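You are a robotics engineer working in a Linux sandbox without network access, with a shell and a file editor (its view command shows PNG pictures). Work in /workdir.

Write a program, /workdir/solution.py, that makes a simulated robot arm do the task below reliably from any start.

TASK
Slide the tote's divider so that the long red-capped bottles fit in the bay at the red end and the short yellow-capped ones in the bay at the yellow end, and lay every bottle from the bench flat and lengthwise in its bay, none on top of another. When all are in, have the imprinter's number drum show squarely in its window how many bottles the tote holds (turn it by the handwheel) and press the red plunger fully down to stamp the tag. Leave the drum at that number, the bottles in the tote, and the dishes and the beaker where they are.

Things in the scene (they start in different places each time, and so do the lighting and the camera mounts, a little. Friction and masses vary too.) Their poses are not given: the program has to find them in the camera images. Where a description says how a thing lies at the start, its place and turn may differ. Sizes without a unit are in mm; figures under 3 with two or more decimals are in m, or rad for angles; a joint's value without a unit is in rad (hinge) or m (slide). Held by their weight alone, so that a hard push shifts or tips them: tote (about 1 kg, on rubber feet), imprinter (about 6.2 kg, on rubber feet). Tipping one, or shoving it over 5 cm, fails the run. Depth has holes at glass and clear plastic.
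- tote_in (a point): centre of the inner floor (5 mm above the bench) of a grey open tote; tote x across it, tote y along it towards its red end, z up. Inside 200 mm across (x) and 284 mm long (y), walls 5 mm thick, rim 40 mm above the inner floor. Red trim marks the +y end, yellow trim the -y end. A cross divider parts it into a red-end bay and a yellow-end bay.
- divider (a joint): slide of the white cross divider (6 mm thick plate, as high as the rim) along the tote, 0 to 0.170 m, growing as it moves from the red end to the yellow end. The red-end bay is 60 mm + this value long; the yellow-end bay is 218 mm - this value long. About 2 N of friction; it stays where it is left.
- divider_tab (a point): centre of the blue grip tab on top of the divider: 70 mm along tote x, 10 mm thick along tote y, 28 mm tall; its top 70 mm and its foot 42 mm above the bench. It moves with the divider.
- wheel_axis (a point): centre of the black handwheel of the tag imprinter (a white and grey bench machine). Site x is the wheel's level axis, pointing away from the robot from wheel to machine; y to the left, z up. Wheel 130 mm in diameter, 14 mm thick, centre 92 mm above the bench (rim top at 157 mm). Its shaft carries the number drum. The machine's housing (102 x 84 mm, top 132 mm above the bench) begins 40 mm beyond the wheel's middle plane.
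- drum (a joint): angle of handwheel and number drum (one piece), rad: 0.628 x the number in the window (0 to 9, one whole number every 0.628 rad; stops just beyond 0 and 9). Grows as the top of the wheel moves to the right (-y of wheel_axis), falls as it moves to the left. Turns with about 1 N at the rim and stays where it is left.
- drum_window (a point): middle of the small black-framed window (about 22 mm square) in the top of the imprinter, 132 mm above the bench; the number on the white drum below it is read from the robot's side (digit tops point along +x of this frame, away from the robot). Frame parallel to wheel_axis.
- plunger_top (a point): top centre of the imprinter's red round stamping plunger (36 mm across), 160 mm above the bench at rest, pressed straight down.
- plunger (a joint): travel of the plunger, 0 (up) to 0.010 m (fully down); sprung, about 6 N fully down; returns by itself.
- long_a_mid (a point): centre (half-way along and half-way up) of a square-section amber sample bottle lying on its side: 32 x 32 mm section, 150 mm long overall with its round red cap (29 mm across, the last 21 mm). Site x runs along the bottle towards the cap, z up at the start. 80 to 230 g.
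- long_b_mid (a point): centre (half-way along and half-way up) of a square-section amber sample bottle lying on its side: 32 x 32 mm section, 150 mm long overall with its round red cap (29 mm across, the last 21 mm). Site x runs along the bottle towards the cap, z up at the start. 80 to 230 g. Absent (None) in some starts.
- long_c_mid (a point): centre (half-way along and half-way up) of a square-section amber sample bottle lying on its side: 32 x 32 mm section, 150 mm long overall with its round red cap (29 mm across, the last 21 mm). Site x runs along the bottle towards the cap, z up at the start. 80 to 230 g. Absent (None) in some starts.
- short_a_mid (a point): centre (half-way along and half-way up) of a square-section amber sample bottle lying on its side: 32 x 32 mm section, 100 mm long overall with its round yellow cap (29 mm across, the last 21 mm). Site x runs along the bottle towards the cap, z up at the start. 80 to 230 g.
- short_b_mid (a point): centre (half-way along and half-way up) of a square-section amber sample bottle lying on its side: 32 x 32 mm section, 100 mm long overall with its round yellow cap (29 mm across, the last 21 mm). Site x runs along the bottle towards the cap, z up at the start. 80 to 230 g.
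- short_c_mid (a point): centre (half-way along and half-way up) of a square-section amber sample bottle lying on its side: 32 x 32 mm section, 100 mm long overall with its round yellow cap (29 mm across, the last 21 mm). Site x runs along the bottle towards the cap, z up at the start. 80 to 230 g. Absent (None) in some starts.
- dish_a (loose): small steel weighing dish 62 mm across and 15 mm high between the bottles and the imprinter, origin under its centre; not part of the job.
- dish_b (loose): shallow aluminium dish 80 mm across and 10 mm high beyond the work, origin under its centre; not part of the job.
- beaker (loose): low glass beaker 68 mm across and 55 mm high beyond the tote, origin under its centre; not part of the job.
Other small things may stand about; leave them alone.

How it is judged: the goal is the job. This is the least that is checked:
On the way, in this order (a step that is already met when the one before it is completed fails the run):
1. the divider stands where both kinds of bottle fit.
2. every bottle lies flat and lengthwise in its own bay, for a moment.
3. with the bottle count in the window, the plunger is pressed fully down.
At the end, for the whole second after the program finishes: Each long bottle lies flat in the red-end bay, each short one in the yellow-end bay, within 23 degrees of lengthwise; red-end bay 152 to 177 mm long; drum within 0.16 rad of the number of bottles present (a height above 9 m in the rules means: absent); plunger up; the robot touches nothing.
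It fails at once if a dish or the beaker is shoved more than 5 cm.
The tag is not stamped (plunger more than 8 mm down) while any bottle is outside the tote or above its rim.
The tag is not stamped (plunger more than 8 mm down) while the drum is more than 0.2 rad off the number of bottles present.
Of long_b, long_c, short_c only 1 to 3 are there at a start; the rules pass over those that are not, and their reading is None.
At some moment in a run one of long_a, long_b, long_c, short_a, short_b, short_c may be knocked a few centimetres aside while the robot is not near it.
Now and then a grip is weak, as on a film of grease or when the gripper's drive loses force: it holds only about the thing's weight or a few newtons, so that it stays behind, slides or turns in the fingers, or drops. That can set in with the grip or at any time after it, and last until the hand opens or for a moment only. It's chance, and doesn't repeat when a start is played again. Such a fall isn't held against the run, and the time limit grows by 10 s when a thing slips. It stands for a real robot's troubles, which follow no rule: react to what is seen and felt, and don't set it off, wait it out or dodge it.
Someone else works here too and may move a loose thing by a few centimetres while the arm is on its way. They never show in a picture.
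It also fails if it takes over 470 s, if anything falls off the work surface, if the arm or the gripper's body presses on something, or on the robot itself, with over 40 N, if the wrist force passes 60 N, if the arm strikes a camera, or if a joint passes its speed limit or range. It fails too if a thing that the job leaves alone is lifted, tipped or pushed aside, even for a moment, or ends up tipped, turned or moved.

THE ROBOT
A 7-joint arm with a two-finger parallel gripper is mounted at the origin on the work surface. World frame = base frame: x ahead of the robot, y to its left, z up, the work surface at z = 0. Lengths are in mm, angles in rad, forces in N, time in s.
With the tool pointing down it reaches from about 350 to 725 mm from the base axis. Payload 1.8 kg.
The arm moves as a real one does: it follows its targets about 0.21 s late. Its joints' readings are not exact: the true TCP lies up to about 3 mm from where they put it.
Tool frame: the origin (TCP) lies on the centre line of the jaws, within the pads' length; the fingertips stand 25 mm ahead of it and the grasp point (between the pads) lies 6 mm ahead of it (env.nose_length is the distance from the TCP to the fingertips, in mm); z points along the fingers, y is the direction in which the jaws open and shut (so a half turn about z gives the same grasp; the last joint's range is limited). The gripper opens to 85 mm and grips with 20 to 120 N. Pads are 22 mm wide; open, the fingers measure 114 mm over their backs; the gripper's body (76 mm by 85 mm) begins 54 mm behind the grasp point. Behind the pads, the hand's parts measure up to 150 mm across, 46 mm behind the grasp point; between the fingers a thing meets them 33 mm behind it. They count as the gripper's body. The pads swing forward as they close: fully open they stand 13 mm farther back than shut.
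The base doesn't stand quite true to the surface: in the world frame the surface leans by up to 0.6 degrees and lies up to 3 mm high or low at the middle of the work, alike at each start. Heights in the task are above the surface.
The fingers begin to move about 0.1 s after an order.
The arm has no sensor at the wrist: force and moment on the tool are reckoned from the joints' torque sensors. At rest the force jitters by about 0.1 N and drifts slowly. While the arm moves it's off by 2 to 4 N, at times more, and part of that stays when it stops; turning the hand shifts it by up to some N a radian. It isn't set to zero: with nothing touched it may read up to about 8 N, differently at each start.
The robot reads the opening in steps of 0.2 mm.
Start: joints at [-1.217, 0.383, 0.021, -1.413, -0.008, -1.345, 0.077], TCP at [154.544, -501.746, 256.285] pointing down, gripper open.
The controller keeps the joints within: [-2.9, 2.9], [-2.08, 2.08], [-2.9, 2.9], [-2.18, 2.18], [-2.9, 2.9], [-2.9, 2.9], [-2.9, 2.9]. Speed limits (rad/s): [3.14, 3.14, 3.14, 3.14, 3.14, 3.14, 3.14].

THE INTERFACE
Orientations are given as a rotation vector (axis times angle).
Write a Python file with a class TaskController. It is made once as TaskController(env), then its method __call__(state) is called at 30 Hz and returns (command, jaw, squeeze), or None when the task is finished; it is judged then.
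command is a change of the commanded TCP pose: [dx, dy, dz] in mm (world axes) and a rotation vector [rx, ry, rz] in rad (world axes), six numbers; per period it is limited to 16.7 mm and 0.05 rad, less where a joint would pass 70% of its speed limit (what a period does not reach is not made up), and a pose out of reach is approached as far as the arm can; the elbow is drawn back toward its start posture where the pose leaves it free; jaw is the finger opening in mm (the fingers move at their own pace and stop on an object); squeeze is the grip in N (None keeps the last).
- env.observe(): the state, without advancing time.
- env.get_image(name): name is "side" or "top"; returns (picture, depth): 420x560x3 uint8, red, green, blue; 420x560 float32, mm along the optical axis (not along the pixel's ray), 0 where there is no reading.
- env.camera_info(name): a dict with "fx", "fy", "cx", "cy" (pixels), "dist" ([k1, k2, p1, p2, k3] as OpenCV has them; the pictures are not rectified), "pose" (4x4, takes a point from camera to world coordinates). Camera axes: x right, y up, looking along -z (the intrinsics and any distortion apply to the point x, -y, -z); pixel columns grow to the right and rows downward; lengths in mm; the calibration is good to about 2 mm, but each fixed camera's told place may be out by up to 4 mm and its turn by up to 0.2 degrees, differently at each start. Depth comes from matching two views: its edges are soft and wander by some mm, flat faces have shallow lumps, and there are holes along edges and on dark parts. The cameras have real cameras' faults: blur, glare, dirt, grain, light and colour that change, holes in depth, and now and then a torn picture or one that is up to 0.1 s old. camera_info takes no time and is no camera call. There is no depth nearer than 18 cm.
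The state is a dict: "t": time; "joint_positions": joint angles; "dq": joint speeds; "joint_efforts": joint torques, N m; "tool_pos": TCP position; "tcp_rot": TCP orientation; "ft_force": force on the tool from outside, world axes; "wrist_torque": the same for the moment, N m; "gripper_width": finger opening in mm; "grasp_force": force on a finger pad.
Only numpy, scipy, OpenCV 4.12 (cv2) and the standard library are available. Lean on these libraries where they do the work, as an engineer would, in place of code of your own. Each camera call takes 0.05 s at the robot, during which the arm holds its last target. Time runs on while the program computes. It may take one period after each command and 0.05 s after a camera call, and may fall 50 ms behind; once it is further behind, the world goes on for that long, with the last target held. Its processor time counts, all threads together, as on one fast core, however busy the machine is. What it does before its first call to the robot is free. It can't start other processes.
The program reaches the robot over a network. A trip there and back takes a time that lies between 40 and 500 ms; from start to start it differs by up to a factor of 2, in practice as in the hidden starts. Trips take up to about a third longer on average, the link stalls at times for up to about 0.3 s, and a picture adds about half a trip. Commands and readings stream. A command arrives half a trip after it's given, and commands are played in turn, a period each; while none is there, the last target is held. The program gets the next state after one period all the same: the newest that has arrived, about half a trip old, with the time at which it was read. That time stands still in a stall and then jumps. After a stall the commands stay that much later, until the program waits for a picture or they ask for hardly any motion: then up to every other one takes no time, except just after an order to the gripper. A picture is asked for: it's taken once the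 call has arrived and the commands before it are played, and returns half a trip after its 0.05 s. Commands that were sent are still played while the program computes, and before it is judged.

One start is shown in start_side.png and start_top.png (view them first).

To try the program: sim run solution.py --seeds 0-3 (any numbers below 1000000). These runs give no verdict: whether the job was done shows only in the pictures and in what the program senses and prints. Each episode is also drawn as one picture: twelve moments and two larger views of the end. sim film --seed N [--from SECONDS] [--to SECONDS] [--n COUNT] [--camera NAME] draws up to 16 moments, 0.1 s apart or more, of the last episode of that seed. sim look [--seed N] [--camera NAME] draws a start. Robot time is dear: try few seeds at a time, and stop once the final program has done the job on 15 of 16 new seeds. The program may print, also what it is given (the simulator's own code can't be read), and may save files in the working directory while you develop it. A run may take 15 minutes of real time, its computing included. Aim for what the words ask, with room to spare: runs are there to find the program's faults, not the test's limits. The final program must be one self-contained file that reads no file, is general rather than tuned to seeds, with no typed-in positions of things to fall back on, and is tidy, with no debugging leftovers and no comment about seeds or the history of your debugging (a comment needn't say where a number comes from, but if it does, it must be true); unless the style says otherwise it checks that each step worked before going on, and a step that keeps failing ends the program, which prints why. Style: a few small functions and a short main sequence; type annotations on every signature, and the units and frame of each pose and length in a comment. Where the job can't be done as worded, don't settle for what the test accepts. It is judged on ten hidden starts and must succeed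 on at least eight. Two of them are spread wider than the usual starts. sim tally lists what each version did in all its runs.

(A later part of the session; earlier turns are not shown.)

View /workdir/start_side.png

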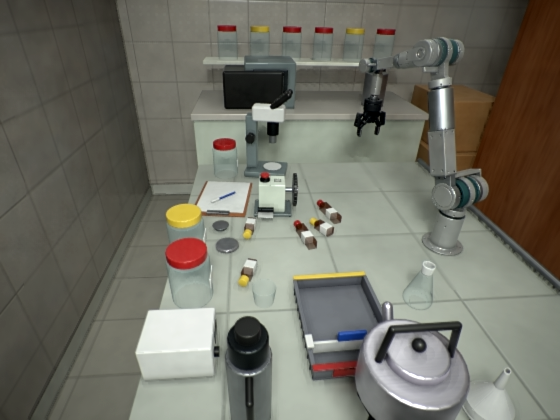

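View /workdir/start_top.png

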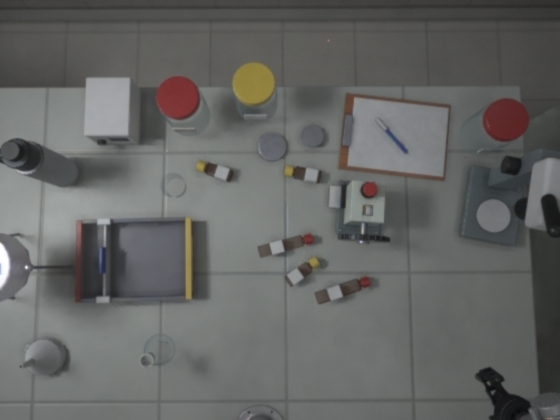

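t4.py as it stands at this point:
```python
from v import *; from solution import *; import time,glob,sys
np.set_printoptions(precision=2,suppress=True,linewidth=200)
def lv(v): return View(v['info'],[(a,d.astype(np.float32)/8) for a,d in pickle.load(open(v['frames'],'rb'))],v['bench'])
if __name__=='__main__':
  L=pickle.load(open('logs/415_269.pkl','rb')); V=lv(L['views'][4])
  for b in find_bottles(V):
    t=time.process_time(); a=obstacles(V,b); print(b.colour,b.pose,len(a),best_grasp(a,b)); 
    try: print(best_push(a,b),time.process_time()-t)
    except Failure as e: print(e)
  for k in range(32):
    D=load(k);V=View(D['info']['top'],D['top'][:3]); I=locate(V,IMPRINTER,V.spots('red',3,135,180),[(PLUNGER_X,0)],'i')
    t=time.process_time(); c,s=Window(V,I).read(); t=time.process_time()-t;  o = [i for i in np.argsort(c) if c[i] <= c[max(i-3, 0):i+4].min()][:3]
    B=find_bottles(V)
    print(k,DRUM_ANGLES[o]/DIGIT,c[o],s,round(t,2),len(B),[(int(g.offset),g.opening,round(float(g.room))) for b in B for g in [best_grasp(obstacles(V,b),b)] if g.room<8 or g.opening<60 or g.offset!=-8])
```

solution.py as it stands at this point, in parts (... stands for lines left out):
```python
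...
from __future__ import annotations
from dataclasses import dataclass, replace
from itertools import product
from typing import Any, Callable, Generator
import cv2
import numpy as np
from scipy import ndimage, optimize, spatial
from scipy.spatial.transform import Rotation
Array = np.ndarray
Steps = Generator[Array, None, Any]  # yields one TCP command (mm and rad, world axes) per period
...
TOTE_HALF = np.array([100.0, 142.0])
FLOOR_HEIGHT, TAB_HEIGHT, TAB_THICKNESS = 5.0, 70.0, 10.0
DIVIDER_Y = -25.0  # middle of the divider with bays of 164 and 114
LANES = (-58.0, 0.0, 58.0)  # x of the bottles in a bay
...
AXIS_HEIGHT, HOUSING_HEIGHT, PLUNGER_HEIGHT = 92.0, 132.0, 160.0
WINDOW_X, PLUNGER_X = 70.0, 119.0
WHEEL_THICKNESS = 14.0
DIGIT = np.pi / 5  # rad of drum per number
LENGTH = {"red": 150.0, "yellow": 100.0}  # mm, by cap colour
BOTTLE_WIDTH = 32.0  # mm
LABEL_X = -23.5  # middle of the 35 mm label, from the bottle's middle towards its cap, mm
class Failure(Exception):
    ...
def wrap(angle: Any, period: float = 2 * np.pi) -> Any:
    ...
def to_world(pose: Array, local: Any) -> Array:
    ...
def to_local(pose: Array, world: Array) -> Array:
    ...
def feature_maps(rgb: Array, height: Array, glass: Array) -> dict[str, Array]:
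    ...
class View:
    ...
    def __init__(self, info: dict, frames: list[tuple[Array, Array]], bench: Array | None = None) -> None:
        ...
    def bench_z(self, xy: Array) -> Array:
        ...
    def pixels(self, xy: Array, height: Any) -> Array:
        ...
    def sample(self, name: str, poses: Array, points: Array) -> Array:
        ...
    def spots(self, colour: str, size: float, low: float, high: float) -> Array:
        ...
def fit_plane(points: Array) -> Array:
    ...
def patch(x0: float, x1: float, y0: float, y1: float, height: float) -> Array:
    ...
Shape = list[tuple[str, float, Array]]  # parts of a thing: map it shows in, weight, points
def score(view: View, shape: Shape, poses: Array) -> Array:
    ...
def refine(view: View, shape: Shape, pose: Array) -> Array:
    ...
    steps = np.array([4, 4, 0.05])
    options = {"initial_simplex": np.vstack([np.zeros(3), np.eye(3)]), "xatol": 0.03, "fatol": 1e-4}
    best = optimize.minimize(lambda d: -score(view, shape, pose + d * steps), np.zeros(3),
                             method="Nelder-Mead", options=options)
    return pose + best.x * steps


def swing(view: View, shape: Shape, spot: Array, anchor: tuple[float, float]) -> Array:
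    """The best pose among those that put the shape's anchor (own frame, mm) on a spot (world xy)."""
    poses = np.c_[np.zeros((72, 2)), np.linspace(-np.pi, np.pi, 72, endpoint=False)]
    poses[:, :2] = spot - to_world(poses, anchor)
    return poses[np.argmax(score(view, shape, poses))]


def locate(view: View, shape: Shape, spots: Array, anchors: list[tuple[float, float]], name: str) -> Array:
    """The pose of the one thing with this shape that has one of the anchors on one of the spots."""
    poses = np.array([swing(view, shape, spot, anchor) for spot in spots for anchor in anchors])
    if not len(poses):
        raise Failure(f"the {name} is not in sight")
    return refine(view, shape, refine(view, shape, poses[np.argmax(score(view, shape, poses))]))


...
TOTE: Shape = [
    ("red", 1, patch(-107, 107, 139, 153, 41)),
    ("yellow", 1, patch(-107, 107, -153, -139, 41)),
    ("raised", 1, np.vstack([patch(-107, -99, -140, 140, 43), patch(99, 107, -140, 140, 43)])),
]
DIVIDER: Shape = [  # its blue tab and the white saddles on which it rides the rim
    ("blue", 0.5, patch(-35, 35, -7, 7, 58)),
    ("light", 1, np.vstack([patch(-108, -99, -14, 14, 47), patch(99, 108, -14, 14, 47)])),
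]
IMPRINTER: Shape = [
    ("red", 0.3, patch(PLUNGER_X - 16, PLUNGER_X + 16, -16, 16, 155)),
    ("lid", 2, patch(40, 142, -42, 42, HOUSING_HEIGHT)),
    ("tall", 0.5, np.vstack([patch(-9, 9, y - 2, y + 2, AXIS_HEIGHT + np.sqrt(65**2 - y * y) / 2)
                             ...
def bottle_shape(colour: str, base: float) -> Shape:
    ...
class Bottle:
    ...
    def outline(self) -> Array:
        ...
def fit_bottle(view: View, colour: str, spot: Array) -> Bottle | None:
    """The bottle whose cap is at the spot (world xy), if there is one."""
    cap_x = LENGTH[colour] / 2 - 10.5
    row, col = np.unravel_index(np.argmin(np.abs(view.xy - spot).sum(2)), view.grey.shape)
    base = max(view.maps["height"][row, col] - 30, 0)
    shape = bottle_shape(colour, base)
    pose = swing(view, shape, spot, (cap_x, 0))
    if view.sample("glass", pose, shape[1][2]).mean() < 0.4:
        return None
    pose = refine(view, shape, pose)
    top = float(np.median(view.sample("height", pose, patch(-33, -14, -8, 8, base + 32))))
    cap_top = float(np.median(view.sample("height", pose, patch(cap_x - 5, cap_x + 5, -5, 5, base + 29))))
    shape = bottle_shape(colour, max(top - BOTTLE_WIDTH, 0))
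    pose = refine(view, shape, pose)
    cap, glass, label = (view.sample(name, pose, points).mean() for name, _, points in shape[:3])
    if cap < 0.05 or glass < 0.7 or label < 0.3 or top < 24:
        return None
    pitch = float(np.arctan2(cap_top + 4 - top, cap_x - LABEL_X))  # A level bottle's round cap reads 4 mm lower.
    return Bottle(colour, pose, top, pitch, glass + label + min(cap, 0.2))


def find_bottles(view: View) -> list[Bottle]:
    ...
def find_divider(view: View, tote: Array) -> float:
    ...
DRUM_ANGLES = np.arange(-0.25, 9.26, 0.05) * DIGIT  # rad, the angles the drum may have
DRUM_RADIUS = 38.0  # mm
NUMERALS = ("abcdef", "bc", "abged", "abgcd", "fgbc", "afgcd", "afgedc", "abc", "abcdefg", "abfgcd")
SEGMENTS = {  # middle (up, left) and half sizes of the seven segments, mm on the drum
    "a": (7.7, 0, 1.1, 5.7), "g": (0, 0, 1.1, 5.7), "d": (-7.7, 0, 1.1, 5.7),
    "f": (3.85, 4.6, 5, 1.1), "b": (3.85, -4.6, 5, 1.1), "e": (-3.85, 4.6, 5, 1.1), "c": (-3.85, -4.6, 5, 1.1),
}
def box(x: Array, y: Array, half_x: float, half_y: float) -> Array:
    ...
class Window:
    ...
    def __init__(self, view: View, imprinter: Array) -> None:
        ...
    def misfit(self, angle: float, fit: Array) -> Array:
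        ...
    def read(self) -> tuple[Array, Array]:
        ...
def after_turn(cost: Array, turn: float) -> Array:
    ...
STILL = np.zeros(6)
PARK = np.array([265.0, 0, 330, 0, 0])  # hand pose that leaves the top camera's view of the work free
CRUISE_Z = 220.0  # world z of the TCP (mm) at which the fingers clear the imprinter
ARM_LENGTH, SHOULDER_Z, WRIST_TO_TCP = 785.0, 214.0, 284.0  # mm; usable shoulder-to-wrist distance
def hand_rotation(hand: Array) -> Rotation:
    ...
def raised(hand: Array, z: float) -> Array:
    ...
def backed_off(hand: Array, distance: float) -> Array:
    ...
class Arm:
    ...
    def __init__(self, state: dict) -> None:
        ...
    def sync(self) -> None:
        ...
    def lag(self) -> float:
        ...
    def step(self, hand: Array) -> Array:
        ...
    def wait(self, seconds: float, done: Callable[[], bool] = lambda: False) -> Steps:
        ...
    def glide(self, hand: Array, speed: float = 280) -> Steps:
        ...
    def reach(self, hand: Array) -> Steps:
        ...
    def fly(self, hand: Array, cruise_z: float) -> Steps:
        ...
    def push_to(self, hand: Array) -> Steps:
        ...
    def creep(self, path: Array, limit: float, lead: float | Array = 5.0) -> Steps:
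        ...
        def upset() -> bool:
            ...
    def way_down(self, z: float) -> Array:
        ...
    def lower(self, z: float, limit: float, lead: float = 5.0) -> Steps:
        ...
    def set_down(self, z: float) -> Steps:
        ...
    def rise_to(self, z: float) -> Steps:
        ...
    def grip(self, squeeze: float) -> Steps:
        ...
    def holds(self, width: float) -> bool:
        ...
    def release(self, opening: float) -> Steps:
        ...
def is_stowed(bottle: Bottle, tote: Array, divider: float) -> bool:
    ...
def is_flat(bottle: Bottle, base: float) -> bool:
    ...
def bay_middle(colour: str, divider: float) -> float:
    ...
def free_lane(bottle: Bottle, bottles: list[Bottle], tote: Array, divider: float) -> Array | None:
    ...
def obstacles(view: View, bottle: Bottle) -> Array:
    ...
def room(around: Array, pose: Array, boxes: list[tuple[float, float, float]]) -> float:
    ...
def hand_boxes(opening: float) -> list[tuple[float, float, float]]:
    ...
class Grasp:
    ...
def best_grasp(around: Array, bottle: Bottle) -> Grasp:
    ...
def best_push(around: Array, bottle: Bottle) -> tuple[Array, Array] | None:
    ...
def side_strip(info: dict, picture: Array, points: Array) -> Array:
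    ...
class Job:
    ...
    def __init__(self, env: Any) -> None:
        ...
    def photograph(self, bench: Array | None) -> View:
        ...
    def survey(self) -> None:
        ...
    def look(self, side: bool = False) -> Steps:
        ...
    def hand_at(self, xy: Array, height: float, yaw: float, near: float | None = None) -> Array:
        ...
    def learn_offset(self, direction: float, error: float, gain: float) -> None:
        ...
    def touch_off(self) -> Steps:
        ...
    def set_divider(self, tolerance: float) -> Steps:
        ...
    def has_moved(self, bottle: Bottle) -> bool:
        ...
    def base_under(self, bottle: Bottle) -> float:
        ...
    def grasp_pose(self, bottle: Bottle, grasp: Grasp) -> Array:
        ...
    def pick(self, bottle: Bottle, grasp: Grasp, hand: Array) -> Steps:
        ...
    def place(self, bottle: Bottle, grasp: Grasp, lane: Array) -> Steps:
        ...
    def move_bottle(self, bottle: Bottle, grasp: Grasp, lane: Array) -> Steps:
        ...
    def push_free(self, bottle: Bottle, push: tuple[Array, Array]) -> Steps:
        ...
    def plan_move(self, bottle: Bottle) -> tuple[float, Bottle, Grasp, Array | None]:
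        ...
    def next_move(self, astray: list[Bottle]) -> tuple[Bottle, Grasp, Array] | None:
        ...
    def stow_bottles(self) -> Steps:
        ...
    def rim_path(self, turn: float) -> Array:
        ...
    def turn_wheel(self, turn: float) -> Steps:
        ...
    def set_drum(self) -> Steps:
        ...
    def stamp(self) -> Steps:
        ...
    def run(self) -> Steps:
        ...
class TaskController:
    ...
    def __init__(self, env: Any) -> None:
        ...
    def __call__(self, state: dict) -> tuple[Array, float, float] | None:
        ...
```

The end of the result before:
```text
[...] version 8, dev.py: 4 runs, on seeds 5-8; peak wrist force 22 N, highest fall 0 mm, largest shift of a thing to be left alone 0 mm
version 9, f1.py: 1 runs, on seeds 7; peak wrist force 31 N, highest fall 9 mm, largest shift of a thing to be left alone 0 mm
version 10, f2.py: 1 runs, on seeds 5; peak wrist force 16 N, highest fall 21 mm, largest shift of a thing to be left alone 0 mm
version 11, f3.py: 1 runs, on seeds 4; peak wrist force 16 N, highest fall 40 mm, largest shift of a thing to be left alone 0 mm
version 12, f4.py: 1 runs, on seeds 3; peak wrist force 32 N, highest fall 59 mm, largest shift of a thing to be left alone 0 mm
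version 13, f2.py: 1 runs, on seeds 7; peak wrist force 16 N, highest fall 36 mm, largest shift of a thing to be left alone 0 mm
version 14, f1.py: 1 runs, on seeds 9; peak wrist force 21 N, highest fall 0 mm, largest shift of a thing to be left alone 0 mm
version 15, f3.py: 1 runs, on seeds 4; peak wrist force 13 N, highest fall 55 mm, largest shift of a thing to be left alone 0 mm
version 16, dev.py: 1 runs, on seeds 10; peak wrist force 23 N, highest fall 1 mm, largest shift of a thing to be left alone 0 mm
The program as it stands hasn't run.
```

```bash
cd /workdir && cp solution.py sol_v16.py && python - <<'E'
s=open('solution.py').read()
s=s.replace('''def swing(view: View, shape: Shape, spot: Array, anchor: tuple[float, float]) -> Array:
    """The best pose among those that put the shape's anchor (own frame, mm) on a spot (world xy)."""
    poses = np.c_[np.zeros((72, 2)), np.linspace(-np.pi, np.pi, 72, endpoint=False)]
    poses[:, :2] = spot - to_world(poses, anchor)
    return poses[np.argmax(score(view, shape, poses))]
''','''def swing(view: View, shape: Shape, spot: Array, anchors: list[tuple[float, float]]) -> Array:
    """The best pose among those that put one of the shape's anchors (own frame, mm) on a spot (world xy)."""
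    turns = np.c_[np.zeros((72, 2)), np.linspace(-np.pi, np.pi, 72, endpoint=False)]
    poses = np.vstack([np.c_[spot - to_world(turns, anchor), turns[:, 2]] for anchor in anchors])
    return poses[np.argmax(score(view, shape, poses))]
''')
s=s.replace("poses = np.array([swing(view, shape, spot, anchor) for spot in spots for anchor in anchors])","poses = np.array([swing(view, shape, spot, anchors) for spot in spots])")
s=s.replace("    pose = swing(view, shape, spot, (cap_x, 0))\n","    pose = swing(view, shape, spot, [(cap_x + x, 0) for x in (0, 12, 24)])  # Trim of the cap's colour draws the spot out.\n")
open('solution.py','w').write(s)
E
cat > t6.py <<'E'
from t4 import *
import collections, sol_v16 as old, solution as new
g=collections.defaultdict(list)
for f in glob.glob('logs/v*'): g[f.split('_')[0]].append(f)
infos={}
for f in glob.glob('logs/[0-9]*.pkl'):
    L=pickle.load(open(f,'rb'))
    for v in L['views']:
        if isinstance(v,dict) and isinstance(v['frames'],str): infos[v['frames'].split('/')[-1].split('_')[0]]=v['info']
def desc(B): return ''.join(sorted(b.colour[0] for b in B))
def cmp(tag,V):
    t=time.process_time(); A=old.find_bottles(V); t1=time.process_time(); B=new.find_bottles(V); t2=time.process_time()
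    d=max(min(np.linalg.norm(a.pose[:2]-b.pose[:2]) for b in B) for a in A)
    print(tag,desc(A),desc(B),'%.1f'%d,'%.2f %.2f'%(t1-t,t2-t1),'%.2f'%min(b.quality for b in B),'<<<' if desc(A)!=desc(B) or d>2 else '')
for run,fs in g.items():
    info=infos.get(run.split('/')[-1]) or load(10)['info']['top']
    for f in sorted(fs,key=lambda f:int(f.split('_')[1][:-4])): cmp(f,lv(dict(info=info,frames=f,bench=None)))
for k in range(32):
    D=load(k); cmp(k,View(D['info']['top'],D['top'][:3]))
E
OMP_NUM_THREADS=1 python t6.py
```

```text
logs/v4096000540_0.pkl rryyy rryyy 0.0 0.23 0.34 1.73 
logs/v4096000540_1.pkl rryyy rryyy 0.0 0.25 0.37 1.72 
logs/v4096000540_2.pkl rryyy rryyy 0.0 0.25 0.37 1.74 
logs/v4096000540_3.pkl rryyy rryyy 0.1 0.24 0.34 1.75 
logs/v4096000540_4.pkl rryy rryyy 0.0 0.19 0.27 1.73 <<<
logs/v4096000540_5.pkl rryy rryyy 0.0 0.20 0.29 1.74 <<<
logs/v4096000540_6.pkl rryy rryyy 0.0 0.24 0.33 1.72 <<<
logs/v4096000540_7.pkl rryy rryy 0.1 0.23 0.28 1.77 
logs/v4096000540_8.pkl rryy rryy 0.0 0.23 0.28 1.81 
logs/v4096000540_9.pkl rryy rryy 0.0 0.27 0.34 1.78 
logs/v4096000540_10.pkl rryy rryy 0.0 0.24 0.29 1.79 
logs/v4096000540_11.pkl rryy rryy 0.0 0.23 0.29 1.77 
logs/v4096000540_12.pkl rryy rryy 0.0 0.32 0.39 1.79 
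logs/v4096000540_13.pkl rryy rryy 0.0 0.37 0.44 1.78 
logs/v4096000540_14.pkl rryy rryy 0.1 0.23 0.30 1.77 
logs/v4096000540_15.pkl rryy rryy 0.1 0.23 0.28 1.79 
logs/v4096000540_16.pkl rryy rryy 0.1 0.32 0.39 1.81 
logs/v4096000540_17.pkl rryy rryy 0.0 0.27 0.32 1.76 
logs/v4096000540_18.pkl rryy rryy 0.1 0.23 0.29 1.79 
logs/v4096000540_19.pkl rryy rryy 0.0 0.23 0.29 1.81 
logs/v3688616818_0.pkl rrryyy rrryyy 0.0 0.28 0.37 1.70 
logs/v3688616818_1.pkl rrryyy rrryyy 0.0 0.26 0.36 1.70 
logs/v3688616818_3.pkl rrryyy rrryyy 0.0 0.25 0.31 1.66 
logs/v3688616818_5.pkl rrryyy rrryyy 0.0 0.27 0.35 1.72 
logs/v3688616818_7.pkl rrryyy rrryyy 0.0 0.29 0.41 1.67 
logs/v3688616818_9.pkl rrryyy rrryyy 0.0 0.28 0.36 1.68 
logs/v3688616818_11.pkl rrryyy rrryyy 0.0 0.26 0.33 1.67 
logs/v3688616818_13.pkl rrryyy rrryyy 0.0 0.26 0.32 1.71 
logs/v3688616818_15.pkl rrryyy rrryyy 0.0 0.28 0.37 1.68 
logs/v3688616818_17.pkl rrryyy rrryyy 0.0 0.28 0.35 1.61 
logs/v3688616818_19.pkl rrryyy rrryyy 0.0 0.27 0.36 1.70 
logs/v3688616818_21.pkl rrryyy rrryyy 0.0 0.29 0.42 1.70 
logs/v3688616818_23.pkl rrryyy rrryyy 0.0 0.29 0.38 1.69 
logs/v3097981396_0.pkl ryyy ryyy 0.0 0.21 0.28 1.74 
logs/v3097981396_1.pkl ryyy ryyy 0.0 0.19 0.23 1.72 
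logs/v3097981396_2.pkl ryyy ryyy 0.0 0.22 0.29 1.74 
logs/v3097981396_3.pkl ryyy ryyy 0.0 0.18 0.24 1.71 
logs/v3097981396_4.pkl ryyy ryyy 0.0 0.21 0.27 1.77 
logs/v3097981396_5.pkl ryyy ryyy 0.1 0.25 0.36 1.86 
logs/v3097981396_6.pkl ryyy ryyy 0.0 0.24 0.34 1.85 
logs/v3097981396_7.pkl ryyy ryyy 0.0 0.24 0.34 1.88 
logs/v3097981396_8.pkl ryyy ryyy 0.0 0.25 0.35 1.90 
logs/v3097981396_9.pkl ryyy ryyy 0.0 0.25 0.35 1.85 
logs/v1728602549_0.pkl rryy rryy 0.0 0.22 0.30 1.65 
logs/v1728602549_1.pkl rryy rryy 0.0 0.22 0.30 1.70 
logs/v1728602549_2.pkl rryy rryy 0.0 0.24 0.31 1.68 
logs/v1728602549_3.pkl rryy rryy 0.0 0.25 0.33 1.64 
logs/v1728602549_4.pkl rryy rryy 0.0 0.28 0.35 1.65 
logs/v1728602549_5.pkl rryy rryy 0.0 0.29 0.36 1.78 
logs/v1728602549_6.pkl rryy rryy 0.0 0.29 0.36 1.88 
0 rrryyy rrryyy 0.0 0.26 0.34 1.61 
1 rrryyy rrryyy 0.0 0.27 0.35 1.71 
2 ryyy ryyy 0.0 0.20 0.26 1.73 
3 rryy rryy 0.0 0.20 0.28 1.68 
4 rryy rryy 0.0 0.21 0.33 1.72 
5 rryyy rryyy 0.0 0.28 0.43 1.64 
6 rrryyy rrryyy 0.0 0.32 0.43 1.69 
7 rrryyy rrryyy 0.0 0.27 0.37 1.68 
8 rryy rryy 0.0 0.23 0.30 1.66 
9 rrryyy rrryyy 0.0 0.27 0.35 1.69 
10 rryyy rryyy 0.0 0.24 0.35 1.71 
11 rrryyy rrryyy 0.0 0.26 0.35 1.68 
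12 rrryyy rrryyy 0.0 0.27 0.34 1.68 
13 rrryyy rrryyy 0.0 0.31 0.41 1.67 
14 rrryy rrryy 0.0 0.24 0.31 1.71 
15 rryy rryy 0.0 0.26 0.39 1.70 
16 rrryyy rrryyy 0.0 0.27 0.35 1.68 
17 rryyy rryyy 0.0 0.27 0.36 1.68 
18 rryy rryy 0.0 0.20 0.27 1.69 
19 ryyy ryyy 0.0 0.21 0.28 1.65 
20 rryy rryy 0.0 0.24 0.35 1.72 
21 rryyy rryyy 0.0 0.25 0.32 1.66 
22 rrryyy rrryyy 0.0 0.31 0.42 1.68 
23 rryy rryy 0.0 0.21 0.29 1.70 
24 rryyy rryyy 0.0 0.27 0.36 1.70 
25 rrryyy rrryyy 0.0 0.28 0.38 1.70 
26 rrryyy rrryyy 0.0 0.31 0.42 1.66 
27 rrryyy rrryyy 0.0 0.29 0.38 1.71 
28 rryyy rryyy 0.0 0.23 0.31 1.71 
29 rrryyy rrryyy 0.0 0.27 0.38 1.69 
30 rryy rryy 0.0 0.20 0.26 1.67 
31 rrryy rrryy 0.0 0.27 0.40 1.73
```

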